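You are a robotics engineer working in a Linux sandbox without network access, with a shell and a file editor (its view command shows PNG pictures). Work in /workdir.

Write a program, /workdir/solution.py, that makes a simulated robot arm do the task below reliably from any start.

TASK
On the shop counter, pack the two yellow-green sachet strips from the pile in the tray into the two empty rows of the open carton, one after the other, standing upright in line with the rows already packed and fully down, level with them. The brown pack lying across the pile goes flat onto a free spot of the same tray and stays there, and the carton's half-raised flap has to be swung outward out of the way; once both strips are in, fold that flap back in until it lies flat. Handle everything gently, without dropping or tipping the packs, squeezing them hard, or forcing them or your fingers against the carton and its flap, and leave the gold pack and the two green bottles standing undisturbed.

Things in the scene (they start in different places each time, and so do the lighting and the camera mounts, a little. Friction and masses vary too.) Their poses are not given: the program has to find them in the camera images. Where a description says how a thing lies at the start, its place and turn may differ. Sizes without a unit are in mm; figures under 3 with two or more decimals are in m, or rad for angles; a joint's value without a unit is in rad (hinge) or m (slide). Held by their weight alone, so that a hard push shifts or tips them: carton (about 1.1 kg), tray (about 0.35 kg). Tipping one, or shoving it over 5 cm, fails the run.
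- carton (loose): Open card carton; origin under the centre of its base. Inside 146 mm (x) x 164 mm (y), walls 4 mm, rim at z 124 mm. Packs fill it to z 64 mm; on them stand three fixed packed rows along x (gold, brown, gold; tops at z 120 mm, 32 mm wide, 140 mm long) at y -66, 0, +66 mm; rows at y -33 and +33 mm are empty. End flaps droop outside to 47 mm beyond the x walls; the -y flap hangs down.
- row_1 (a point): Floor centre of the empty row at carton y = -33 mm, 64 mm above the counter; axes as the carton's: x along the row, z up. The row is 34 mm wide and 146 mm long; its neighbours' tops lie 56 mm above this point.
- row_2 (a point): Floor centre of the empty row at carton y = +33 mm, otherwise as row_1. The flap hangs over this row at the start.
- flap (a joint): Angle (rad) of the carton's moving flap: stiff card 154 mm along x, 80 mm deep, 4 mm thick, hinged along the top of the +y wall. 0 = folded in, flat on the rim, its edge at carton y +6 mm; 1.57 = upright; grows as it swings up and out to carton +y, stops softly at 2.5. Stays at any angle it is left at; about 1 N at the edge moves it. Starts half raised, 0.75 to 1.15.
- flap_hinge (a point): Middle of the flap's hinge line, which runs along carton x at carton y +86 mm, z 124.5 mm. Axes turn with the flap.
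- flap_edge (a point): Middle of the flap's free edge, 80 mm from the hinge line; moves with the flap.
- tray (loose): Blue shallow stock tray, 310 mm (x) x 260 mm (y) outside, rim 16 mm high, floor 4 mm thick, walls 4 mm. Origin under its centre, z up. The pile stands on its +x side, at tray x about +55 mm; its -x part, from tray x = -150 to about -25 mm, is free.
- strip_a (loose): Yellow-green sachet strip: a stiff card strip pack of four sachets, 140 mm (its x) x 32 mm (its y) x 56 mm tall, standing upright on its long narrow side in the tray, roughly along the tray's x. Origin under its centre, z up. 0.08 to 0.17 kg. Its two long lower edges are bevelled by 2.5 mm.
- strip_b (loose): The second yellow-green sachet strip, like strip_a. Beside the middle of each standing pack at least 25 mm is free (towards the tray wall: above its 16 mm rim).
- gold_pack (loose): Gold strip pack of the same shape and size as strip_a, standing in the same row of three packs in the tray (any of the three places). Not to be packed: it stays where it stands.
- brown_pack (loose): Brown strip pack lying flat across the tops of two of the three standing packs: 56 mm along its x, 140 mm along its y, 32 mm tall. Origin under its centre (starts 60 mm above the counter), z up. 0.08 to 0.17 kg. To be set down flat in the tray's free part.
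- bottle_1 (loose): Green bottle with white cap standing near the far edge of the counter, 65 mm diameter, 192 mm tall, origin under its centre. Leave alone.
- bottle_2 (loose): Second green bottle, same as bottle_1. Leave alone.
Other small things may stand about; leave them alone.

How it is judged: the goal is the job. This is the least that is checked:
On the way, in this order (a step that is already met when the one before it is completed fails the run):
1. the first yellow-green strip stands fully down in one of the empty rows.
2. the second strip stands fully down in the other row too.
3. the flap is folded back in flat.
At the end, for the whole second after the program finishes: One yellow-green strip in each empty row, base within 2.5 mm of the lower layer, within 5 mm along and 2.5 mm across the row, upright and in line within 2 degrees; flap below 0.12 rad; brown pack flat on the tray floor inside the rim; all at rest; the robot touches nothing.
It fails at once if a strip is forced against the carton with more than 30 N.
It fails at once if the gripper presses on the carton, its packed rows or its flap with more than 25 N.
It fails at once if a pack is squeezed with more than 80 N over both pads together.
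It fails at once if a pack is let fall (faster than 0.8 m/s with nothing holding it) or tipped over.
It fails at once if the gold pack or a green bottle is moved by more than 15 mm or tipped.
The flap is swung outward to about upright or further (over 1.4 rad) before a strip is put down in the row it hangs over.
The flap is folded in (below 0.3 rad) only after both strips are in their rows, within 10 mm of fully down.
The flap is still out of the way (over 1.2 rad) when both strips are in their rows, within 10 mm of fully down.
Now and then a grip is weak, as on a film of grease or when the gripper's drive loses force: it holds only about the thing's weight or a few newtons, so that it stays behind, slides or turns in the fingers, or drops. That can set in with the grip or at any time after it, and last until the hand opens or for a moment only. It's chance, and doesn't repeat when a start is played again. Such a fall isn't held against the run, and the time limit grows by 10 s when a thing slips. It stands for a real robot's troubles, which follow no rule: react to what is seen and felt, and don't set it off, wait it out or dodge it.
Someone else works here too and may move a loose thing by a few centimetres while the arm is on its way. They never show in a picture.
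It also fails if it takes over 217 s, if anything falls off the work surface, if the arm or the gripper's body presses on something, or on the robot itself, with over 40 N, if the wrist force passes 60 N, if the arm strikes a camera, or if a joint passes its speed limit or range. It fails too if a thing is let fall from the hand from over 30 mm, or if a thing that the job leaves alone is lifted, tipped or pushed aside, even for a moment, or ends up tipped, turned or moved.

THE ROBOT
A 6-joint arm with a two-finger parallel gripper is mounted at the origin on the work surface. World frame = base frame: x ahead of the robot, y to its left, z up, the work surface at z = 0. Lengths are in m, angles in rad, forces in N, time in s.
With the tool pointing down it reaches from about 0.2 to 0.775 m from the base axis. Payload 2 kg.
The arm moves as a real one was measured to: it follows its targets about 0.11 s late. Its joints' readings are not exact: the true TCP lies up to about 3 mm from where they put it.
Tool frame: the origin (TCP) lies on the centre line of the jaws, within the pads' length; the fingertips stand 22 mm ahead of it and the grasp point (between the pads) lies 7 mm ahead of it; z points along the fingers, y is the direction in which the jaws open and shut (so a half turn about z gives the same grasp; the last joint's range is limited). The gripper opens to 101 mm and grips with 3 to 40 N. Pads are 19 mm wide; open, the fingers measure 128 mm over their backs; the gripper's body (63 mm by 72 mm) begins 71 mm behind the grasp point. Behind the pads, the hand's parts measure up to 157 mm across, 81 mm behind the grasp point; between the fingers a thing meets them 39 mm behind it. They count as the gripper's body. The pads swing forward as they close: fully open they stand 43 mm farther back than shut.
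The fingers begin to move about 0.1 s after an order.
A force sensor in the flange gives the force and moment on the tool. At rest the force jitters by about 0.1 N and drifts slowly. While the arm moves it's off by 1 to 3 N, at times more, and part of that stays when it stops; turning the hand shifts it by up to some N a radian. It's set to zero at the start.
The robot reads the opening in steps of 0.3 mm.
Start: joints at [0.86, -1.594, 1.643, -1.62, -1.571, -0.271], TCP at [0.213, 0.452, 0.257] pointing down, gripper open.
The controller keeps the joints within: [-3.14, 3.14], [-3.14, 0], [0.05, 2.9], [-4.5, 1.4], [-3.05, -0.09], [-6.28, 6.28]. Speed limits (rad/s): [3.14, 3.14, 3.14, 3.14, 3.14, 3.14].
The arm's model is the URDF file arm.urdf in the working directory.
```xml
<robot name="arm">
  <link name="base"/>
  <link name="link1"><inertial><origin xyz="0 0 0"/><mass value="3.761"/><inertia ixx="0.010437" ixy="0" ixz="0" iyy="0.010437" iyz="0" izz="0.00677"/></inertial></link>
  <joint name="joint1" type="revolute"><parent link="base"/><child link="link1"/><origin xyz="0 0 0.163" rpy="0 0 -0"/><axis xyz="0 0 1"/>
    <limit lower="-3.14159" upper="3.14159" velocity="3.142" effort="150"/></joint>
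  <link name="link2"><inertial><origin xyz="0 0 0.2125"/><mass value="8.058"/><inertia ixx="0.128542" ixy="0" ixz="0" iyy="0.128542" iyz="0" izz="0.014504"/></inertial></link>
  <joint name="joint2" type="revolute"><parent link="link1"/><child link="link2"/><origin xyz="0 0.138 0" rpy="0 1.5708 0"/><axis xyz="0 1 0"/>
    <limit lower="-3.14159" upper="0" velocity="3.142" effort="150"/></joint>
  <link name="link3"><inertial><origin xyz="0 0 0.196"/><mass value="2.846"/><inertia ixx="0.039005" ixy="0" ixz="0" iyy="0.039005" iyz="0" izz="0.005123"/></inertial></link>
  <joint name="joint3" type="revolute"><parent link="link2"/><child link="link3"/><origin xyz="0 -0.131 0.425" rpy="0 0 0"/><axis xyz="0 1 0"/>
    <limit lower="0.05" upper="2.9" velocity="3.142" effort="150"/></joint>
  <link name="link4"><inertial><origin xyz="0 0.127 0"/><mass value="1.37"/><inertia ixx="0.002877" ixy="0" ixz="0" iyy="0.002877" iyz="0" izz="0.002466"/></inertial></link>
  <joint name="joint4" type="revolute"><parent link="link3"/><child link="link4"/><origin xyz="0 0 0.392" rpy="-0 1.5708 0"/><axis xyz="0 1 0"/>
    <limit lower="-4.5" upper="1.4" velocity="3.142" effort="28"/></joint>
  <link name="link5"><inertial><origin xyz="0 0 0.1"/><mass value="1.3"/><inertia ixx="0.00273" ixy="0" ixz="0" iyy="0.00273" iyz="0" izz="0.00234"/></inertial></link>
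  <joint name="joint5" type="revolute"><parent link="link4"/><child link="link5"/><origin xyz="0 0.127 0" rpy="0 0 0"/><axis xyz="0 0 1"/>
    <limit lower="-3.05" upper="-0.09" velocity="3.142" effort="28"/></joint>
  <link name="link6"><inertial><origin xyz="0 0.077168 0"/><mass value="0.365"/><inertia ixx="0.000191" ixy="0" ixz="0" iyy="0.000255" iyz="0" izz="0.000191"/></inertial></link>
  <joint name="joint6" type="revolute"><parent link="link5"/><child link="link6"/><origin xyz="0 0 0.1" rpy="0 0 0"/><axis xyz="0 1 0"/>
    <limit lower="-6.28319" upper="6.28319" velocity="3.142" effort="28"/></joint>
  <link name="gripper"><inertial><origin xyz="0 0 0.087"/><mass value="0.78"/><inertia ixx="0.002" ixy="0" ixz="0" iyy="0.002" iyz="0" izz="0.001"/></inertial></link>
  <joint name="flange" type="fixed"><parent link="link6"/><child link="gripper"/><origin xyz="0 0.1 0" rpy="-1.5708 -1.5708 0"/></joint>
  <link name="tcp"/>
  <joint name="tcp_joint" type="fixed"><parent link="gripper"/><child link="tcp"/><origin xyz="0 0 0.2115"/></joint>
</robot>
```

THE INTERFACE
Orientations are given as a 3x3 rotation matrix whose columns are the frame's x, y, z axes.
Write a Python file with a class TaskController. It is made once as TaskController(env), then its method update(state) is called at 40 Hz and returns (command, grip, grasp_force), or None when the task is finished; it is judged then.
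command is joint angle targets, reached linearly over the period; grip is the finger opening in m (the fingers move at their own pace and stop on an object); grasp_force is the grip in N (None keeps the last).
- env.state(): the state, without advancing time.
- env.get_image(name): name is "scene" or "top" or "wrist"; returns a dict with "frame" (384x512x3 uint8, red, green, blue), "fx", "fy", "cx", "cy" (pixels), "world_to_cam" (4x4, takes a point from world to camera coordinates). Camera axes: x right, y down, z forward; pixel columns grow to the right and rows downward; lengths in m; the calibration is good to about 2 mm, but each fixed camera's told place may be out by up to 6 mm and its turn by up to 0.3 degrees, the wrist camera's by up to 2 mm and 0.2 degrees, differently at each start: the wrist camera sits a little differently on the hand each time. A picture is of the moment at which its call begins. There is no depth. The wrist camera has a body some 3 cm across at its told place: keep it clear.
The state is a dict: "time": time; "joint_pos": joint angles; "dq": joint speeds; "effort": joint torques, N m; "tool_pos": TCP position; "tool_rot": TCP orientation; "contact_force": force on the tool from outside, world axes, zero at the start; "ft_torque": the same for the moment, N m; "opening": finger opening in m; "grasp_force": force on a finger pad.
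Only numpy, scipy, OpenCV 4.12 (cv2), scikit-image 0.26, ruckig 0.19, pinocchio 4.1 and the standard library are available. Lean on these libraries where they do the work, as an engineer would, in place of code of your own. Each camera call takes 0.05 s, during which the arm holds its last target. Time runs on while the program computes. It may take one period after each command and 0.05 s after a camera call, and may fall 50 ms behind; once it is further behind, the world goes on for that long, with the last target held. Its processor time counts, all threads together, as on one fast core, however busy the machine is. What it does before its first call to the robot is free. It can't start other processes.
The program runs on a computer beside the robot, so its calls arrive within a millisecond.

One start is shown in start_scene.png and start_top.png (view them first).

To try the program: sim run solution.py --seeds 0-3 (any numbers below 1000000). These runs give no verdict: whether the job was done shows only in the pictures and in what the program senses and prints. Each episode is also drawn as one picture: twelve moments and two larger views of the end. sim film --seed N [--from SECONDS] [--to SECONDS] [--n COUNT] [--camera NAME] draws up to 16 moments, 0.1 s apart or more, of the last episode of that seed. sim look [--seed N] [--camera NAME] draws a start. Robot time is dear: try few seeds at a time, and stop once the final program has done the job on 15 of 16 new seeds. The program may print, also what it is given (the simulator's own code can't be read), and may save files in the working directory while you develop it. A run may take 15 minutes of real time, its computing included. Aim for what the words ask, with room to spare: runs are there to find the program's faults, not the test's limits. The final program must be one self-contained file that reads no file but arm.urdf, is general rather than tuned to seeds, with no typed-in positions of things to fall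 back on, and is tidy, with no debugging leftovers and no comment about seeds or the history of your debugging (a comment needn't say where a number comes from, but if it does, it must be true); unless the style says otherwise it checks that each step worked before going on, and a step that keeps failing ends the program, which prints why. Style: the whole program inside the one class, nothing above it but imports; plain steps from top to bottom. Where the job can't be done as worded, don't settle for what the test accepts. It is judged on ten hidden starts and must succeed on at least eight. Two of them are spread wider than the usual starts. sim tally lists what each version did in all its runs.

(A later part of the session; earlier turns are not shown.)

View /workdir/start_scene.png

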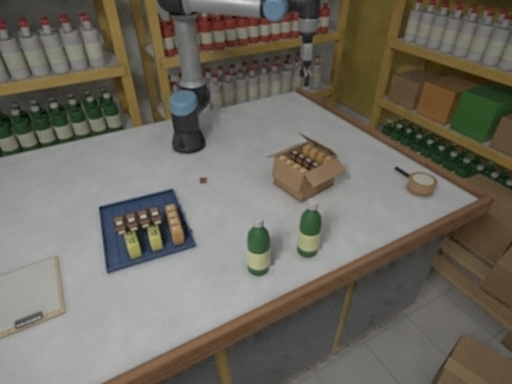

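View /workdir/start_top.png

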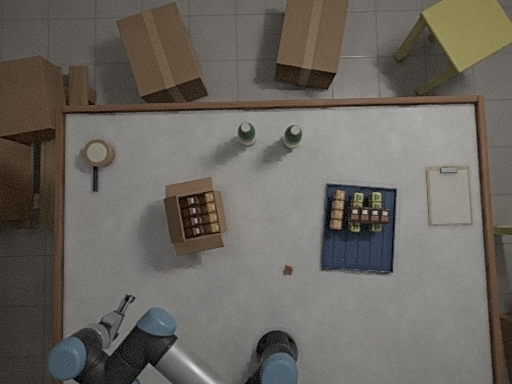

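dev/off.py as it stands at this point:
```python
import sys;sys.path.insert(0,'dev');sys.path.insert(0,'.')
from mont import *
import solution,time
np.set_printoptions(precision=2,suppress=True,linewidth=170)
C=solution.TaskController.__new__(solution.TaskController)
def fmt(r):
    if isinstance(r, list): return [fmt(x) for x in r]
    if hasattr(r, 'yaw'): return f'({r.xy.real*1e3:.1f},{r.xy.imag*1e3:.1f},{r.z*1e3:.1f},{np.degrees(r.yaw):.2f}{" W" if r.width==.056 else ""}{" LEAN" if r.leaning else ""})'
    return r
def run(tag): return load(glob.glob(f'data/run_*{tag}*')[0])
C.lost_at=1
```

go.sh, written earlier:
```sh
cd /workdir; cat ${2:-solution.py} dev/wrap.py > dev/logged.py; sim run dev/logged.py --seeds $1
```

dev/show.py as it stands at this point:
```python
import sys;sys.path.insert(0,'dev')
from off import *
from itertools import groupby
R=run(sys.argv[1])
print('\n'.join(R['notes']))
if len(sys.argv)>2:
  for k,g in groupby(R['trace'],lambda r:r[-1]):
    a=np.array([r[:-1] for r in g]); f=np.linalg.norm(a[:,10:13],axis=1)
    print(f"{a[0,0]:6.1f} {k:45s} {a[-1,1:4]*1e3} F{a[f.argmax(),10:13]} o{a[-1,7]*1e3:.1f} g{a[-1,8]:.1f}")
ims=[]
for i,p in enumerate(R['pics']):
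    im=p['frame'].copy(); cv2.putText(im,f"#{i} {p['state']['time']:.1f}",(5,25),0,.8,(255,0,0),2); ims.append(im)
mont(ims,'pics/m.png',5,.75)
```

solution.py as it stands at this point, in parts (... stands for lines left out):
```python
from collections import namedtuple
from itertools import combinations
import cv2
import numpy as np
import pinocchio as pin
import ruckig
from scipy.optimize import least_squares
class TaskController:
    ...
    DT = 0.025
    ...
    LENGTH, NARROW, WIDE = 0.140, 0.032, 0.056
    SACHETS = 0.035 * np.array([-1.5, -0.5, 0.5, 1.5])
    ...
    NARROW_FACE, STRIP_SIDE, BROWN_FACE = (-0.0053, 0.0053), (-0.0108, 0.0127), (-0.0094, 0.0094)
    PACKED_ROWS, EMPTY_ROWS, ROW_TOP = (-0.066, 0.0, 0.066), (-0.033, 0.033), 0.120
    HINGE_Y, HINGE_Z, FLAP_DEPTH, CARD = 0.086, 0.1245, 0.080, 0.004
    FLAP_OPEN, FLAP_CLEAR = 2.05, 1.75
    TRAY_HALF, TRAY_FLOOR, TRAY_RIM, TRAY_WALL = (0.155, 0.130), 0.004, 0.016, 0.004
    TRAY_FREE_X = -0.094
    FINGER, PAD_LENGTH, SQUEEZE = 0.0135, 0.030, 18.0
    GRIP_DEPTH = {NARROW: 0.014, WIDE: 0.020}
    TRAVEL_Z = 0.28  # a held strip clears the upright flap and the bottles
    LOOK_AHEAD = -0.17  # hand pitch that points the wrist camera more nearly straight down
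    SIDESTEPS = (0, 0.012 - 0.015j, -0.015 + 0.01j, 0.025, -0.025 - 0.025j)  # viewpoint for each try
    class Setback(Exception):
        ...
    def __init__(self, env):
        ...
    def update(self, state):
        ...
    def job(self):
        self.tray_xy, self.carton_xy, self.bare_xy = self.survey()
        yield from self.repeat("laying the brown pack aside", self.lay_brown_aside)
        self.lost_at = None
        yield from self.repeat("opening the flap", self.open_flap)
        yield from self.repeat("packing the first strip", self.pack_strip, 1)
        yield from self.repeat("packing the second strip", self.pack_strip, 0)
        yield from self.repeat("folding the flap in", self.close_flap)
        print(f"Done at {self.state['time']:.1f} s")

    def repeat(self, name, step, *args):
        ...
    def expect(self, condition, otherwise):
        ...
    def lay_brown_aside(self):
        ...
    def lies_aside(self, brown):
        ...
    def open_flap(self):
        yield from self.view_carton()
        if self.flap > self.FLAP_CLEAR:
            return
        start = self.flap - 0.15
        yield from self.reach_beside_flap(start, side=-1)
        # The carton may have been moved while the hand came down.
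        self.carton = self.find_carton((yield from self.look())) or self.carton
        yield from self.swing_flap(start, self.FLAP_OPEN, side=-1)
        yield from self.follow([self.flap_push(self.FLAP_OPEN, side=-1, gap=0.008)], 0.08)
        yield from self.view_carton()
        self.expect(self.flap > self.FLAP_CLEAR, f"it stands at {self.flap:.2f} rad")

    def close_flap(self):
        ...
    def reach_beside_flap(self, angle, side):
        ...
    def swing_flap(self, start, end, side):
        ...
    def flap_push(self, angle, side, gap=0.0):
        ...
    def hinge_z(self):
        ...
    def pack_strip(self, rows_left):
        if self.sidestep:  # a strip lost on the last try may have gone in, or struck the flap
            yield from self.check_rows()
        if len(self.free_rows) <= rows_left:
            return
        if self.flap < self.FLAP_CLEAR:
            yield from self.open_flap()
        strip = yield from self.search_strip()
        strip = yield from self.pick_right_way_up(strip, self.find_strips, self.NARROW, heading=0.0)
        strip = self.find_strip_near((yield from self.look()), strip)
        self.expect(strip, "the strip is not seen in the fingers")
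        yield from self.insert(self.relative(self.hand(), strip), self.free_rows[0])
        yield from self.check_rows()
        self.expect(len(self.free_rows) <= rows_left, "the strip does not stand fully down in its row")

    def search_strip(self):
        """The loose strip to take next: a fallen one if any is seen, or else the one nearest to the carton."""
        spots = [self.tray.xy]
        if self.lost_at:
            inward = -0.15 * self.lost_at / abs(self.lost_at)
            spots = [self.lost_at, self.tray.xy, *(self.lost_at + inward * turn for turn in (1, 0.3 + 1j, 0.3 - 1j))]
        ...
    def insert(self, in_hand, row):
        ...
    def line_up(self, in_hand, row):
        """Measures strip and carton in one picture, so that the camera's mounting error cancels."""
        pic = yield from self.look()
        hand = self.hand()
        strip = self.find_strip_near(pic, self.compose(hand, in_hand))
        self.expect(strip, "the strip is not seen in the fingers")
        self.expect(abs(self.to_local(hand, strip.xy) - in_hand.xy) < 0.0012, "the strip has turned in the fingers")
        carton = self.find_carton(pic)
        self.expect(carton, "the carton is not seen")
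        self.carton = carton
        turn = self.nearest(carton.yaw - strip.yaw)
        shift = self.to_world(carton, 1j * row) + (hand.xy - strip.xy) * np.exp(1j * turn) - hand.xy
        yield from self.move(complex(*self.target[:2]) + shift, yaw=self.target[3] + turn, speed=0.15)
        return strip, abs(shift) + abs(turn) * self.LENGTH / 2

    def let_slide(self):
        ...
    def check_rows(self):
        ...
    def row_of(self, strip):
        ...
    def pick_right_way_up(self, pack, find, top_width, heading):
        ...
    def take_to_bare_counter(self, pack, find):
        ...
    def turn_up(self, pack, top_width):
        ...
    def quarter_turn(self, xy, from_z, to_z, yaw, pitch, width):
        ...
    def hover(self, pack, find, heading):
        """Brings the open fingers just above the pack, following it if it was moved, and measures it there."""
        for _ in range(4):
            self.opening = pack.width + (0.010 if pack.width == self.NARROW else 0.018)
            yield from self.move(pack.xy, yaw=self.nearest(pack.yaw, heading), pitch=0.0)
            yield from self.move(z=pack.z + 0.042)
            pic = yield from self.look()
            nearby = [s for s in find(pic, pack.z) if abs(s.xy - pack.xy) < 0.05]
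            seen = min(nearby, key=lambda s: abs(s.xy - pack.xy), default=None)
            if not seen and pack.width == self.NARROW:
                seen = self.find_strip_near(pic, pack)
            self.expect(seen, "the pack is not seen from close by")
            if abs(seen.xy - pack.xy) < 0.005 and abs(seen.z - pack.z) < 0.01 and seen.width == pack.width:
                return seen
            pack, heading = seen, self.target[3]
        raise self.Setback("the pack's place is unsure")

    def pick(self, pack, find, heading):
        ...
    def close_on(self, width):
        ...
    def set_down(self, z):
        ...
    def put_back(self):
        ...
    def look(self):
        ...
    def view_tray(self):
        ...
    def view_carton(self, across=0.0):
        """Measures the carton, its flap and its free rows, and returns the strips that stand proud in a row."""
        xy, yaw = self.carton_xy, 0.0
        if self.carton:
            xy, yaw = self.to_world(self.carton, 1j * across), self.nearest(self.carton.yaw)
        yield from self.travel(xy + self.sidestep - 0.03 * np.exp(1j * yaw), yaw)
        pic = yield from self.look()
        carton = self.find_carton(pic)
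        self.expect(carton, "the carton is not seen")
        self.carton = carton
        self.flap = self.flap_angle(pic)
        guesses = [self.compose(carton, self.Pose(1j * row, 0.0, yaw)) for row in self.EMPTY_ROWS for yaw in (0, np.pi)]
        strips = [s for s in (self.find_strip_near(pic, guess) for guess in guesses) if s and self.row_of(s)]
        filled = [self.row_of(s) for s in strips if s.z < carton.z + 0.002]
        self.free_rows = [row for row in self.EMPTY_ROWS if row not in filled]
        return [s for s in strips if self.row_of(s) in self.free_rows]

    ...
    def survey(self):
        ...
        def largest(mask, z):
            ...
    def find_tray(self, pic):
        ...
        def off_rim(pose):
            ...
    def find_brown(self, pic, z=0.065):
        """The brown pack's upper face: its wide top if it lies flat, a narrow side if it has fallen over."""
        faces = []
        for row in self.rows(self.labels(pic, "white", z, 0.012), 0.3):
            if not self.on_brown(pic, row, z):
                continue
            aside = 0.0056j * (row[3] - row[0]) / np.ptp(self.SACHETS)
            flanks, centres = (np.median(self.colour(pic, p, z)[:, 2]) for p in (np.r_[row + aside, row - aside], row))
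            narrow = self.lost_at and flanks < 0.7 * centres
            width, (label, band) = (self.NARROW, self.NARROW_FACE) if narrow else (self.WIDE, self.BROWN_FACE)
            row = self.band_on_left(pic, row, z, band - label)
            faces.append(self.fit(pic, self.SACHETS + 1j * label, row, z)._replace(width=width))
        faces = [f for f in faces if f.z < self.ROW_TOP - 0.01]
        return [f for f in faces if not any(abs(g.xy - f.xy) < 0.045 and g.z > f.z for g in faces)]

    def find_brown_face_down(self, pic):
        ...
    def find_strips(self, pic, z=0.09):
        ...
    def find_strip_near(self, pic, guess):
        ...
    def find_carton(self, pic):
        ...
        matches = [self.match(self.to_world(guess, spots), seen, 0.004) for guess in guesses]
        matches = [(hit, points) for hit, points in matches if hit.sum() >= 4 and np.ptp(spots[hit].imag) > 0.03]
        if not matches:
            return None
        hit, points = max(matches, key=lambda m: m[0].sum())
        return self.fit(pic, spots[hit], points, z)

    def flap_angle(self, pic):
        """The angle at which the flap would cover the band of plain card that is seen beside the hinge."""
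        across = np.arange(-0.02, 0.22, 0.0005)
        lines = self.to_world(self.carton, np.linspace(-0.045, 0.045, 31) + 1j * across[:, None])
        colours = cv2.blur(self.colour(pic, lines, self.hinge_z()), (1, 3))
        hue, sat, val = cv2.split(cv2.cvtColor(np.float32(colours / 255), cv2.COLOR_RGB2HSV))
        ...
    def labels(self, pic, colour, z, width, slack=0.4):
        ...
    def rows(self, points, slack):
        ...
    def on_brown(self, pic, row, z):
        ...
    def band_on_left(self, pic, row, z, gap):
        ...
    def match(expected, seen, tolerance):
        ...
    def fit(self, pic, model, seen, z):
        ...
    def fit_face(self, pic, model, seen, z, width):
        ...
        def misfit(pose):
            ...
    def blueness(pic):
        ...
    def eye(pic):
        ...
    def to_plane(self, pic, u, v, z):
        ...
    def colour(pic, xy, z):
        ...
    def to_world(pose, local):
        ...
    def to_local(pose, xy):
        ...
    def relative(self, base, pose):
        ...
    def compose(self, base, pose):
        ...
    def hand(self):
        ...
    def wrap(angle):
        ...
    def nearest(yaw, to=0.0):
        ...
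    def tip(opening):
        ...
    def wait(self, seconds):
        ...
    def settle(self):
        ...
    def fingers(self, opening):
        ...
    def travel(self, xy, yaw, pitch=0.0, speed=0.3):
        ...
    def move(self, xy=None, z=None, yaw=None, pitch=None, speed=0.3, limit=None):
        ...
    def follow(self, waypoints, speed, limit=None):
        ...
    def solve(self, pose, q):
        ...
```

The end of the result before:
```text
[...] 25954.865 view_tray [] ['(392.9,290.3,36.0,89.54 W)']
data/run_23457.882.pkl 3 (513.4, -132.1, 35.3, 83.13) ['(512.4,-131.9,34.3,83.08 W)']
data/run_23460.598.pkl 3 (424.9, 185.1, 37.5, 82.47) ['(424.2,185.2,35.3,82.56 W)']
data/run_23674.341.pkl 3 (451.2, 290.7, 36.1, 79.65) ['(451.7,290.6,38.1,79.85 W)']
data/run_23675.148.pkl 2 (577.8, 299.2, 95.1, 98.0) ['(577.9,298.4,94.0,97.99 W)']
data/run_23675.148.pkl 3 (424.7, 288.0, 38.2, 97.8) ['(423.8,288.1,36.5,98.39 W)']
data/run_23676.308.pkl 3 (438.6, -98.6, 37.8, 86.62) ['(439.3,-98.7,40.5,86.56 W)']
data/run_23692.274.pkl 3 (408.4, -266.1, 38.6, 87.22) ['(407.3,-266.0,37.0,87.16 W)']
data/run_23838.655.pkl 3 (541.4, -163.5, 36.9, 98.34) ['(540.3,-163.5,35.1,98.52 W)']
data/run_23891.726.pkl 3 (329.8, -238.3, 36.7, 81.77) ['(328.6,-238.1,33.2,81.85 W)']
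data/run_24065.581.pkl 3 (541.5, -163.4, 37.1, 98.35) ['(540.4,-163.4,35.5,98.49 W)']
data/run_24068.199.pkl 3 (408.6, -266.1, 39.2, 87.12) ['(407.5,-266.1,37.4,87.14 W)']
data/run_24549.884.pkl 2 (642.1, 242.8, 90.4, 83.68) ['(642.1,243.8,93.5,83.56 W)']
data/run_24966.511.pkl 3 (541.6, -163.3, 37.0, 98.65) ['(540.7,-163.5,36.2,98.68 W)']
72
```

```bash
cd /workdir; sed -i 's/self.labels(pic, "white", z, 0.012)/self.labels(pic, "white", z, 0.0145)/' solution.py
cat solution.py dev/bdrop.py > dev/d.py; sh dev/go.sh 14,18,19 dev/d.py | grep -v drawn | tee /tmp/o; python - <<'E'
import sys;sys.path.insert(0,'dev')
from off import *
ims=[]
for l in open('/tmp/o'):
    if ' log ' in l: R=run(l.split()[1]); ims+=[R['pics'][3]['frame'],R['pics'][-2]['frame'],R['pics'][-1]['frame']]; print(R['notes'][-7:])
mont(ims,'pics/m.png',3,.8)
E
```

View /workdir/pics/m.png

```text
seed 14: ran (93.96 s, 0.48 s of it while the program computed)
  peaks (forces smoothed over 0.04 s; joint_speed as a share of its limit): {'wrist_N': 3.52, 'joint_speed': 0.57}
  printed:
    delay 1.59
    14.1 s, brown: the pack slipped out of the fingers
    brown done
    log 26238.156
seed 18: ran (94.91 s, 0.38 s of it while the program computed)
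  peaks (forces smoothed over 0.04 s; joint_speed as a share of its limit): {'wrist_N': 4.46, 'joint_speed': 0.57}
  printed:
    delay 1.38
    12.7 s, brown: the pack slipped out of the fingers
    brown done
    log 26243.985
seed 19: ran (16.72 s, 0.38 s of it while the program computed)
  peaks (forces smoothed over 0.04 s; joint_speed as a share of its limit): {'wrist_N': 3.31, 'joint_speed': 0.55}
  printed:
    delay 1.35
    12.4 s, brown: the pack slipped out of the fingers
    brown done
    log 26132.213
3 run
['17.1 #3 find_tray (558.8,-294.6,0.0,3.84)', "17.1 #3 find_brown ['(468.1,-301.0,58.8,93.88)']", "20.2 #4 find_brown ['(468.5,-299.5,61.7,92.90)']", "36.8 #5 find_brown ['(102.2,-496.4,57.8,-123.06)']", "73.5 #6 find_brown ['(165.1,-474.2,33.3,-32.48 W)']", '92.5 #7 find_tray (559.1,-294.7,0.0,3.79)', "92.5 #7 find_brown ['(465.1,-300.3,37.9,-86.00 W)']"]
['15.7 #3 find_tray (470.0,89.0,0.0,2.11)', "15.7 #3 find_brown ['(404.4,79.8,61.7,90.64)']", "18.7 #4 find_brown ['(404.7,80.9,61.8,90.51)']", "36.1 #5 find_brown ['(101.6,-493.2,59.9,-123.95)']", "73.7 #6 find_brown ['(166.7,-472.8,35.4,-33.91 W)']", '93.6 #7 find_tray (470.0,89.0,0.0,2.04)', "93.6 #7 find_brown ['(374.7,85.4,36.5,-87.73 W)']"]
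['2.8 #1 find_tray (473.7,294.4,0.0,1.12)', "2.8 #1 find_brown ['(538.3,283.9,92.6,91.57 W)']", "6.0 #2 find_brown ['(535.3,284.1,93.0,91.40 W)']", '15.4 #3 find_tray (473.6,294.9,0.0,1.09)', '15.4 #3 find_brown []', "15.4 #3 find_brown_face_down ['(392.1,291.2,36.0,89.32 W)']"]
```

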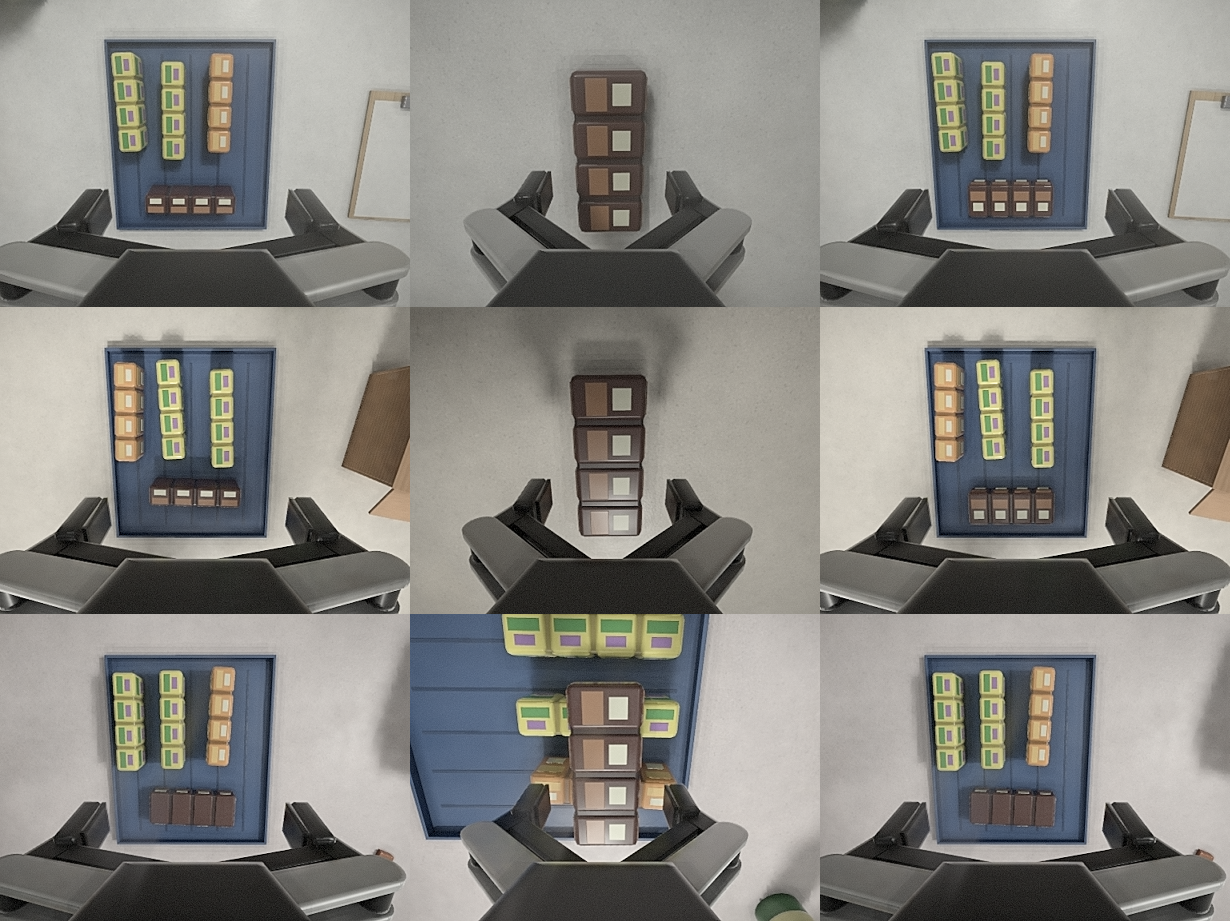

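```bash
cd /workdir; python - <<'E'
s=open('solution.py').read()
a='''            self.expect(seen, "the pack is not seen from close by")
'''
assert a in s
s=s.replace(a,'''            if not seen and self.sidestep:  # on a repeated try, put it down to glare and trust the view from above
                seen = pack
'''+a)
open('solution.py','w').write(s)
E
awk 'length>120{print FILENAME": "FNR": "length}' solution.py; wc -l solution.py; sed -n 1,400p solution.py
```

```bash
cd /workdir; cat > dev/check.py <<'E'
import sys;sys.path.insert(0,'dev')
from off import *
import re
C.lost_at=None
seed=None; ims=[]
def gold(p):
    out=[C.fit(p,C.SACHETS,r[np.argsort(r.real)],.06) for r in C.rows(C.labels(p,'white',.06,.0083,.3),.04) if not C.on_brown(p,r,.06)]
    return out[0] if out else None
for l in open(sys.argv[1]):
    m=re.match(r'seed (\d+): ran',l)
    if m: seed=m[1]
    if ' log ' not in l: continue
    R=run(l.split()[1]); P=R['pics']; V=[p for p in P if p['where'][1]=='view_carton']
    C.carton=None; c0=C.find_carton(V[0]); C.carton=c0; c1=C.find_carton(V[1]); C.carton=c1; c=C.find_carton(V[-2]); C.carton=c
    S=[C.relative(c,s) for s in C.find_strips(V[-2]) if C.row_of(s)]
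    f=[n.split()[-1][:4] for n in R['notes'] if 'flap_angle' in n]
    T=np.array([r[:-1] for r in R['trace']]); N=[r[-1] for r in R['trace']]
    def pk(k): m=[k(n) for n in N]; return np.linalg.norm(T[m][:,10:13],axis=1).max()
    tr=[p for p in P if p['where'][1] in('view_tray','search_strip')]
    g=[x for x in map(gold,tr) if x]
    picks=[eval(re.sub('[ A-Z]','',n.split("in hand")[0].split('find_strip_near')[1])) for n in R['notes'] if 'find_strip_near (' in n and 'pack_strip' in P[int(n.split()[1][1:])]['where'][1]]
    d=[np.round(C.to_local(c,complex(*x[:2])/1e3)*1e3) for x in picks]
    print(seed,'strips',fmt(S),'flap',f[0],f[1],f[-1],'cartonmove %.1f'%(abs(c.xy-c1.xy)*1e3),'gold %.1f(%d)'%(max(abs(x.xy-g[0].xy) for x in g)*1e3,len(g)) if g else 'gold?',
      'F pick %.1f ins %.1f flap %.1f'%(pk(lambda n:n.endswith('pick/move/follow')),pk(lambda n:n.endswith('let_slide')),pk(lambda n:'swing' in n)),'grip %.0f'%T[:,8].max(),d)
    for p in (V[-2],V[-1],tr[-1]):
        im=p['frame'][:260,60:450].copy(); cv2.putText(im,seed,(5,25),0,.8,(255,0,0),2); ims.append(im)
mont(ims,'pics/m.png',6,.8)
E
sh dev/go.sh 111,116,125,131,137,200-202 | grep -v drawn | tee /tmp/f1; python dev/check.py /tmp/f1
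```

View /workdir/pics/m.png

```text
solution.py: 510: 121
782 solution.py
from collections import namedtuple
from itertools import combinations

import cv2
import numpy as np
import pinocchio as pin
import ruckig
from scipy.optimize import least_squares


class TaskController:
    """Lays the brown pack aside, opens the flap, packs both strips and folds the flap in.

    Each step is a generator that yields once per control period. Places on the counter are
    complex numbers x + iy. Packs and carton are located by the labels on their sachets.
    """

    DT = 0.025

    # A pack's z is that of its upper face, the carton's that of its packed rows' tops.
    # A pack's yaw is along its length; its width is that of the face it shows upward.
    Pose = namedtuple("Pose", "xy z yaw width leaning", defaults=(None, False))
    Grip = namedtuple("Grip", "width taken_at")

    LENGTH, NARROW, WIDE = 0.140, 0.032, 0.056
    SACHETS = 0.035 * np.array([-1.5, -0.5, 0.5, 1.5])
    # Sideways from a face's centre line to each sachet's label and to its band, left positive.
    NARROW_FACE, STRIP_SIDE, BROWN_FACE = (-0.0053, 0.0053), (-0.0108, 0.0127), (-0.0094, 0.0094)

    PACKED_ROWS, EMPTY_ROWS, ROW_TOP = (-0.066, 0.0, 0.066), (-0.033, 0.033), 0.120
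    HINGE_Y, HINGE_Z, FLAP_DEPTH, CARD = 0.086, 0.1245, 0.080, 0.004
    FLAP_OPEN, FLAP_CLEAR = 2.05, 1.75
    TRAY_HALF, TRAY_FLOOR, TRAY_RIM, TRAY_WALL = (0.155, 0.130), 0.004, 0.016, 0.004
    TRAY_FREE_X = -0.094

    FINGER, PAD_LENGTH, SQUEEZE = 0.0135, 0.030, 18.0
    GRIP_DEPTH = {NARROW: 0.014, WIDE: 0.020}
    TRAVEL_Z = 0.28  # a held strip clears the upright flap and the bottles
    LOOK_AHEAD = -0.17  # hand pitch that points the wrist camera more nearly straight down
    SIDESTEPS = (0, 0.012 - 0.015j, -0.015 + 0.01j, 0.025, -0.025 - 0.025j)  # viewpoint for each try

    class Setback(Exception):
        """A step did not work out and may be tried again."""

    def __init__(self, env):
        self.model = pin.buildModelFromUrdf("arm.urdf")
        self.data = self.model.createData()
        self.tcp = self.model.getFrameId("tcp")
        self.env = env
        self.state = env.state()
        hand = self.hand()
        self.target = np.array([hand.xy.real, hand.xy.imag, hand.z, hand.yaw, 0.0])  # x y z yaw pitch
        self.q = np.array(self.state["joint_pos"])
        self.opening = 0.1
        self.rest_force = np.zeros(3)
        self.sidestep = 0
        self.held = self.lost_at = None
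        self.tray_xy = self.carton_xy = self.bare_xy = None
        self.tray = self.carton = self.flap = self.free_rows = None
        self.steps = self.job()

    def update(self, state):
        self.state = state
        try:
            if self.held and state["opening"] < self.held.width - 0.005:
                self.held, self.lost_at = None, self.hand().xy
                self.steps.throw(self.Setback("the pack slipped out of the fingers"))
            else:
                next(self.steps)
        except StopIteration:
            return None
        except (RuntimeError, self.Setback) as why:
            print(f"Stopped at {state['time']:.1f} s: {why}")
            return None
        return self.q, self.opening, self.SQUEEZE

    # ---------------------------------------------------------------- the job

    def job(self):
        self.tray_xy, self.carton_xy, self.bare_xy = self.survey()
        yield from self.repeat("laying the brown pack aside", self.lay_brown_aside)
        self.lost_at = None
        yield from self.repeat("opening the flap", self.open_flap)
        yield from self.repeat("packing the first strip", self.pack_strip, 1)
        yield from self.repeat("packing the second strip", self.pack_strip, 0)
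        yield from self.repeat("folding the flap in", self.close_flap)
        print(f"Done at {self.state['time']:.1f} s")

    def repeat(self, name, step, *args):
        for self.sidestep in self.SIDESTEPS:
            try:
                if self.held:
                    yield from self.put_back()
                return (yield from step(*args))
            except self.Setback as why:
                print(f"{self.state['time']:.1f} s, {name}: {why}")
        if self.held:
            yield from self.put_back()
        raise RuntimeError(f"{name} failed {len(self.SIDESTEPS)} times")

    def expect(self, condition, otherwise):
        if not condition:
            raise self.Setback(otherwise)

    # ---------------------------------------------------------------- the brown pack

    def lay_brown_aside(self):
        brown = yield from self.view_tray()
        if self.lies_aside(brown):
            return
        brown = yield from self.pick_right_way_up(brown, self.find_brown, self.WIDE, heading=np.pi / 2)
        above_base = self.target[2] - brown.z + self.NARROW
        over_pile = max(self.target[2], self.TRAY_FLOOR + self.WIDE + above_base) + 0.022
        in_tray = abs(brown.xy - self.tray.xy) < self.TRAY_HALF[0]
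        yield from self.move(z=over_pile if in_tray else self.TRAVEL_Z, speed=0.05 if in_tray else 0.2)
        yield from self.move(self.to_world(self.tray, self.TRAY_FREE_X), speed=0.12 if in_tray else 0.2,
                             yaw=self.nearest(self.tray.yaw + np.pi / 2, self.target[3]))
        yield from self.set_down(self.TRAY_FLOOR + above_base)
        brown = yield from self.view_tray()
        self.expect(self.lies_aside(brown), "it does not lie flat on the tray's floor")

    def lies_aside(self, brown):
        corners = (self.LENGTH * np.array([-1, 1]) + self.WIDE * np.array([[-1j], [1j]])) / 2
        corners = self.to_local(self.tray, self.to_world(brown, corners))
        inside_x, inside_y = np.array(self.TRAY_HALF) - self.TRAY_WALL
        return (abs(brown.z - self.TRAY_FLOOR - self.NARROW) < 0.006
                and abs(corners.real).max() < inside_x and abs(corners.imag).max() < inside_y)

    # ---------------------------------------------------------------- the flap

    def open_flap(self):
        yield from self.view_carton()
        if self.flap > self.FLAP_CLEAR:
            return
        start = self.flap - 0.15
        yield from self.reach_beside_flap(start, side=-1)
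        # The carton may have been moved while the hand came down.
        self.carton = self.find_carton((yield from self.look())) or self.carton
        yield from self.swing_flap(start, self.FLAP_OPEN, side=-1)
        yield from self.follow([self.flap_push(self.FLAP_OPEN, side=-1, gap=0.008)], 0.08)
        yield from self.view_carton()
        self.expect(self.flap > self.FLAP_CLEAR, f"it stands at {self.flap:.2f} rad")

    def close_flap(self):
        yield from self.view_carton()
        start = min(self.flap + 0.1, 2.5)
        yield from self.reach_beside_flap(start, side=1)
        yield from self.swing_flap(start, 0.12, side=1)
        flat = self.hinge_z() + self.CARD + self.tip(0.0)
        yield from self.settle()
        yield from self.move(z=flat - 0.003, speed=0.004, limit=3)
        yield from self.view_carton(across=-0.05)
        self.expect(self.flap < 0.1, f"it stands at {self.flap:.2f} rad")

    def reach_beside_flap(self, angle, side):
        pose = self.flap_push(angle, side, gap=0.015)
        self.opening = 0.0
        yield from self.travel(complex(*pose[:2]), *pose[3:])
        yield from self.settle()
        self.expect(not (yield from self.follow([pose], 0.08, limit=7)), "the fingers met something")

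    def swing_flap(self, start, end, side):
        path = [self.flap_push(angle, side) for angle in np.linspace(start, end, 40)]
        self.expect(not (yield from self.follow(path, 0.045, limit=9)), "it resists")

    def flap_push(self, angle, side, gap=0.0):
        """Hand pose with the shut fingers at the flap's inner (side -1) or outer (side 1) face."""
        ray = -np.exp(-1j * angle)  # from hinge to edge, as carton y + iz
        root = self.HINGE_Y + 1j * self.hinge_z() - (1j * self.CARD * ray if side > 0 else 0)
        lean = side * (angle - np.pi / 2)
        if lean > 0:
            # The edge bears on the finger's back. The finger rises faster, or friction would jam it.
            touch = root + self.FLAP_DEPTH * ray - 1j * np.interp(lean, [0.3, 0.95], [0.013, 0.024])
        else:
            touch = root + (self.FLAP_DEPTH - 0.013) * ray
        xy = self.to_world(self.carton, 1j * (touch.real + side * (self.FINGER + gap)))
        pitch = np.interp(angle, [1.2, 2.1], [0, self.LOOK_AHEAD])  # gains reach beyond the carton
        return [xy.real, xy.imag, touch.imag + self.tip(0.0), self.nearest(self.carton.yaw), pitch]

    def hinge_z(self):
        return self.carton.z - self.ROW_TOP + self.HINGE_Z

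    # ---------------------------------------------------------------- the strips

    def pack_strip(self, rows_left):
        if self.sidestep:  # a strip lost on the last try may have gone in, or struck the flap
            yield from self.check_rows()
        if len(self.free_rows) <= rows_left:
            return
        if self.flap < self.FLAP_CLEAR:
            yield from self.open_flap()
        strip = yield from self.search_strip()
        strip = yield from self.pick_right_way_up(strip, self.find_strips, self.NARROW, heading=0.0)
        strip = self.find_strip_near((yield from self.look()), strip)
        self.expect(strip, "the strip is not seen in the fingers")
        yield from self.insert(self.relative(self.hand(), strip), self.free_rows[0])
        yield from self.check_rows()
        self.expect(len(self.free_rows) <= rows_left, "the strip does not stand fully down in its row")

    def search_strip(self):
        """The loose strip to take next: a fallen one if any is seen, or else the one nearest to the carton."""
        spots = [self.tray.xy]
        if self.lost_at:
            inward = -0.15 * self.lost_at / abs(self.lost_at)
            spots = [self.lost_at, self.tray.xy, *(self.lost_at + inward * turn for turn in (1, 0.3 + 1j, 0.3 - 1j))]
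        self.opening = 0.1
        for spot in spots:
            yield from self.travel(spot + self.sidestep, self.nearest(self.tray.yaw), self.LOOK_AHEAD)
            strips = [s for s in self.find_strips((yield from self.look())) if not self.row_of(s)]
            if strips:
                return min(strips, key=lambda s: (s.width == self.NARROW and s.z < self.ROW_TOP,
                                                  abs(s.xy - (self.lost_at or self.carton.xy))))
        raise self.Setback("no loose strip is seen")

    def insert(self, in_hand, row):
        yield from self.move(z=self.target[2] + 0.012, speed=0.04)
        yield from self.travel(self.to_world(self.carton, 1j * row), self.nearest(self.carton.yaw), speed=0.22)
        blocked = yield from self.move(z=self.carton.z + self.WIDE - in_hand.z + 0.02, speed=0.12, limit=15)
        self.expect(not blocked, "something is in the way over the carton")
        for _ in range(4):
            strip, error = yield from self.line_up(in_hand, row)
            if error < 0.001:
                break
        self.expect(error < 0.001, "the strip does not line up with the row")
        entering = self.target[2] + self.carton.z + self.WIDE - strip.z
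        lowest = self.carton.z + self.tip(self.NARROW) + 0.002
        yield from self.settle()
        for z, speed in ((entering + 0.007, 0.02), (entering - 0.004, 0.006), (lowest + 0.003, 0.02)):
            self.expect(not (yield from self.move(z=z, speed=speed, limit=6)), "the strip catches on the carton")
        yield from self.move(z=lowest, speed=0.004, limit=4)
        yield from self.let_slide()

    def line_up(self, in_hand, row):
        """Measures strip and carton in one picture, so that the camera's mounting error cancels."""
        pic = yield from self.look()
        hand = self.hand()
        strip = self.find_strip_near(pic, self.compose(hand, in_hand))
        self.expect(strip, "the strip is not seen in the fingers")
        self.expect(abs(self.to_local(hand, strip.xy) - in_hand.xy) < 0.0012, "the strip has turned in the fingers")
        carton = self.find_carton(pic)
        self.expect(carton, "the carton is not seen")
        self.carton = carton
        turn = self.nearest(carton.yaw - strip.yaw)
        shift = self.to_world(carton, 1j * row) + (hand.xy - strip.xy) * np.exp(1j * turn) - hand.xy
        yield from self.move(complex(*self.target[:2]) + shift, yaw=self.target[3] + turn, speed=0.15)
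        return strip, abs(shift) + abs(turn) * self.LENGTH / 2

    def let_slide(self):
        """The fingers do not fit into the row: eases the grip until the strip slides down between the pads."""
        self.held = None
        self.opening = self.state["opening"] - 0.0002
        while self.state["grasp_force"] > 0.1 and self.opening < self.NARROW + 0.002:
            self.opening += self.DT * (0.0007 if self.state["grasp_force"] > 2.8 else 0.00006)
            yield
        yield from self.fingers(self.NARROW + 0.008)

    def check_rows(self):
        """Notes which rows are filled, after pressing lightly on any strip that stands proud."""
        proud = yield from self.view_carton()
        for strip in proud:
            yield from self.fingers(0.0)
            yield from self.move(strip.xy)
            yield from self.move(z=strip.z + self.tip(0.0) + 0.008, speed=0.15)
            yield from self.settle()
            yield from self.move(z=self.carton.z + self.tip(0.0) - 0.002, speed=0.004, limit=6)
        if proud:
            yield from self.view_carton()

    def row_of(self, strip):
        place = self.relative(self.carton, strip)
        for row in self.EMPTY_ROWS:
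            if abs(place.xy.real) < 0.008 and abs(place.xy.imag - row) < 0.005 and -0.01 < place.z < 0.016:
                return row
        return None

    # ---------------------------------------------------------------- a fallen pack

    def pick_right_way_up(self, pack, find, top_width, heading):
        pack = yield from self.pick(pack, find, heading)
        if pack.width == top_width and not pack.leaning:
            return pack
        pack = yield from self.take_to_bare_counter(pack, find)
        if pack.width != top_width:
            pack = yield from self.turn_up(pack, top_width)
        pack = yield from self.pick(pack, find, heading=self.target[3])
        self.expect(pack.width == top_width, "the fallen pack is still on its side")
        return pack

    def take_to_bare_counter(self, pack, find):
        self.expect(self.bare_xy, "there is no bare counter to turn the fallen pack up on")
        self.lost_at = self.bare_xy
        yaw = np.angle(self.bare_xy) - np.pi / 4  # the hand's low poses in turn_up then lean towards the robot
        height = self.NARROW + self.WIDE - pack.width
        above_base = self.target[2] - pack.z + height
        yield from self.travel(self.bare_xy, self.target[3] + self.wrap(yaw - pack.yaw), speed=0.2)
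        yield from self.set_down(above_base)
        pack = yield from self.hover(pack._replace(xy=self.bare_xy, z=height, yaw=yaw), find, self.target[3])
        return pack._replace(yaw=yaw + self.wrap(pack.yaw - yaw))

    def turn_up(self, pack, top_width):
        """Stands a pack that lies on its side on end, then on its base. Its bands are nearer to its top."""
        along, to_top = np.exp(1j * pack.yaw), 1j * np.exp(1j * pack.yaw)
        ground, off_centre, inset = pack.z - top_width, 0.035, 0.010
        on_end, upright = ground + self.LENGTH / 2 + off_centre, ground + pack.width
        xy = pack.xy - off_centre * along
        yield from self.quarter_turn(xy, pack.z - inset, on_end, pack.yaw, -np.pi / 4, pack.width)
        xy += (pack.width / 2 - inset) * to_top - (top_width / 2 - inset) * along
        yield from self.quarter_turn(xy, on_end, upright - inset, pack.yaw + np.pi / 2, np.pi / 4, top_width)
        yield from self.move(z=0.15)
        return self.Pose(xy + off_centre * to_top, upright, pack.yaw + np.pi / 2, top_width)

    def quarter_turn(self, xy, from_z, to_z, yaw, pitch, width):
        """Grips with the pads' centres at xy, from_z, reverses the hand's pitch and lets go at xy, to_z."""
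        ahead = self.tip(width) - self.PAD_LENGTH / 2
        lean, rise = ahead * np.sin(pitch) * np.exp(1j * yaw), ahead * np.cos(pitch)
        yield from self.move(z=0.19)
        self.opening = width + 0.014
        yield from self.move(xy + lean, yaw=yaw, pitch=pitch)
        yield from self.move(z=from_z + rise + 0.06)
        yield from self.settle()
        self.expect(not (yield from self.move(z=from_z + rise, speed=0.035, limit=5)), "the fingers met something")
        yield from self.close_on(width)
        yield from self.move(z=0.14, speed=0.12)
        yield from self.move(xy - lean, pitch=-pitch, speed=0.22)
        yield from self.set_down(to_z + rise)

    # ---------------------------------------------------------------- picking and placing

    def hover(self, pack, find, heading):
        """Brings the open fingers just above the pack, following it if it was moved, and measures it there."""
        for _ in range(4):
            self.opening = pack.width + (0.010 if pack.width == self.NARROW else 0.018)
            yield from self.move(pack.xy, yaw=self.nearest(pack.yaw, heading), pitch=0.0)
            yield from self.move(z=pack.z + 0.042)
            pic = yield from self.look()
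            nearby = [s for s in find(pic, pack.z) if abs(s.xy - pack.xy) < 0.05]
            seen = min(nearby, key=lambda s: abs(s.xy - pack.xy), default=None)
            if not seen and pack.width == self.NARROW:
                seen = self.find_strip_near(pic, pack)
            if not seen and self.sidestep:  # on a repeated try, put it down to glare and trust the view from above
                seen = pack
            self.expect(seen, "the pack is not seen from close by")
            if abs(seen.xy - pack.xy) < 0.005 and abs(seen.z - pack.z) < 0.01 and seen.width == pack.width:
                return seen
            pack, heading = seen, self.target[3]
        raise self.Setback("the pack's place is unsure")

    def pick(self, pack, find, heading):
        pack = yield from self.hover(pack, find, heading)
        yield from self.move(pack.xy, yaw=self.nearest(pack.yaw, self.target[3]))
        yield from self.settle()
        level = pack.z + self.tip(self.opening)
        deep = pack.z - self.GRIP_DEPTH[pack.width] + self.tip(pack.width)
        for z, speed in ((level + 0.004, 0.03), (level - 0.004, 0.008), (deep, 0.015)):
            self.expect(not (yield from self.move(z=z, speed=speed, limit=5)), "the fingers met something")
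        yield from self.close_on(pack.width)
        return pack

    def close_on(self, width):
        wide_open = self.opening
        for self.opening in np.arange(wide_open, width - 0.002, -0.03 * self.DT):
            yield
        yield from self.fingers(width - 0.012)
        if not -0.003 < self.state["opening"] - width < 0.15 * width or self.state["grasp_force"] < 0.3:
            yield from self.fingers(wide_open)
            raise self.Setback("the fingers did not close on the pack")
        self.held = self.Grip(width, self.target)

    def set_down(self, z):
        """Lowers the held pack until it touches down, at hand height z or earlier if it has slid, and lets go."""
        yield from self.move(z=min(self.target[2], z + 0.06), speed=0.15)
        yield from self.settle()
        for above, speed, limit in ((0.022, 0.035, 6), (0.004, 0.008, 4), (-0.007, 0.004, 3)):
            if (yield from self.move(z=min(self.target[2], z + above), speed=speed, limit=limit)):
                break
        width, self.held = self.held.width, None
        yield from self.fingers(width + 0.012)
        yield from self.move(z=self.target[2] + 0.04, speed=0.1)

    def put_back(self):
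        x, y, z, yaw, pitch = self.held.taken_at
        if abs(complex(*self.target[:2]) - complex(x, y)) > 0.002:
            yield from self.travel(complex(x, y), yaw, pitch, speed=0.2)
        yield from self.set_down(z)

    # ---------------------------------------------------------------- looking

    def look(self):
        yield from self.settle()
        return self.env.get_image("wrist")

    def view_tray(self):
        """Measures the tray and returns the brown pack's pose."""
        xy, yaw = (self.tray.xy, self.nearest(self.tray.yaw)) if self.tray else (self.tray_xy, 0.0)
        yield from self.move(z=self.TRAVEL_Z)
        self.opening = 0.1
        yield from self.travel(xy + self.sidestep, yaw, self.LOOK_AHEAD)
        pic = yield from self.look()
        tray, browns = self.find_tray(pic), self.find_brown(pic)
        if self.lost_at and not browns:
```

```text
seed 111: ran (97.78 s, 0.93 s of it while the program computed)
  peaks (forces smoothed over 0.04 s; joint_speed as a share of its limit): {'wrist_N': 4.95, 'joint_speed': 0.52}
  printed:
    Done at 96.2 s
    log 26398.573
seed 116: ran (96.32 s, 1.14 s of it while the program computed)
  peaks (forces smoothed over 0.04 s; joint_speed as a share of its limit): {'wrist_N': 4.61, 'joint_speed': 0.52}
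  printed:
    Done at 94.9 s
    log 26395.652
seed 125: ran (97.43 s, 0.96 s of it while the program computed)
  peaks (forces smoothed over 0.04 s; joint_speed as a share of its limit): {'wrist_N': 5.02, 'joint_speed': 0.53}; upsets: ['carton was moved 32 mm at 26.7 s']
  printed:
    Done at 96.0 s
    log 26395.456
seed 131: ran (97.33 s, 0.81 s of it while the program computed)
  peaks (forces smoothed over 0.04 s; joint_speed as a share of its limit): {'wrist_N': 4.26, 'joint_speed': 0.52}
  printed:
    Done at 95.7 s
    log 26393.912
seed 137: ran (95.91 s, 0.88 s of it while the program computed)
  peaks (forces smoothed over 0.04 s; joint_speed as a share of its limit): {'wrist_N': 5.04, 'joint_speed': 0.52}; upsets: ['carton was moved 26 mm at 2.2 s']
  printed:
    Done at 94.3 s
    log 26517.091
seed 200: ran (97.13 s, 0.81 s of it while the program computed)
  peaks (forces smoothed over 0.04 s; joint_speed as a share of its limit): {'wrist_N': 5.59, 'joint_speed': 0.53}
  printed:
    Done at 95.5 s
    log 26525.971
seed 201: ran (95.42 s, 0.77 s of it while the program computed)
  peaks (forces smoothed over 0.04 s; joint_speed as a share of its limit): {'wrist_N': 4.19, 'joint_speed': 0.52}
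  printed:
    Done at 94.0 s
    log 26522.859
seed 202: ran (97.58 s, 0.61 s of it while the program computed)
  peaks (forces smoothed over 0.04 s; joint_speed as a share of its limit): {'wrist_N': 4.58, 'joint_speed': 0.52}
  printed:
    Done at 96.1 s
    log 26524.147
8 run
111 strips ['(0.9,32.8,-0.5,-0.02)', '(1.3,-32.8,-0.0,0.63)'] flap 0.78 2.02 0.04 cartonmove 0.2 gold 0.5(4) F pick 1.1 ins 0.6 flap 2.1 grip 20 [np.complex128(15-284j), np.complex128(20-355j)]
116 strips ['(0.3,-32.9,0.1,-0.15)', '(0.6,33.1,-0.1,-0.16)'] flap 1.12 2.03 0.04 cartonmove 0.1 gold 0.2(3) F pick 1.1 ins 1.2 flap 2.5 grip 19 [np.complex128(76-212j), np.complex128(69-280j)]
125 strips ['(1.1,32.9,-0.3,-0.16)', '(0.9,-33.0,-0.5,0.01)'] flap 1.07 2.0 0.01 cartonmove 0.1 gold 0.3(4) F pick 1.1 ins 1.0 flap 2.8 grip 20 [np.complex128(-56-306j), np.complex128(-48-376j)]
131 strips ['(1.8,-33.8,-0.5,0.00)', '(1.3,32.8,-0.6,-0.01)'] flap 0.76 2.04 0.04 cartonmove 0.1 gold 0.3(3) F pick 1.2 ins 1.4 flap 2.5 grip 20 [np.complex128(168-183j), np.complex128(179-247j)]
137 strips ['(1.0,32.9,0.1,-0.17)', '(0.7,-33.0,0.3,-0.08)'] flap 1.05 2.02 0.04 cartonmove 0.1 gold 0.1(3) F pick 1.6 ins 1.0 flap 2.4 grip 20 [np.complex128(50-175j), np.complex128(37-311j)]
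200 strips ['(1.8,33.0,-0.0,-0.20)', '(2.3,-33.3,0.8,0.34)'] flap 1.05 2.03 0.04 cartonmove 0.1 gold 0.1(3) F pick 1.2 ins 0.9 flap 2.7 grip 20 [np.complex128(-30-265j), np.complex128(-18-330j)]
201 strips ['(1.0,-33.2,0.2,0.21)', '(1.1,32.7,-0.2,-0.16)'] flap 0.95 2.03 0.04 cartonmove 0.1 gold 0.4(4) F pick 0.9 ins 1.6 flap 2.7 grip 26 [np.complex128(-71-274j), np.complex128(-57-346j)]
202 strips ['(-0.4,32.6,1.0,-0.24)', '(-0.6,-33.2,0.5,0.33)'] flap 1.25 2.02 0.04 cartonmove 0.1 gold 0.3(4) F pick 1.0 ins 0.8 flap 2.4 grip 20 [np.complex128(-16-364j), np.complex128(-3-436j)]
```

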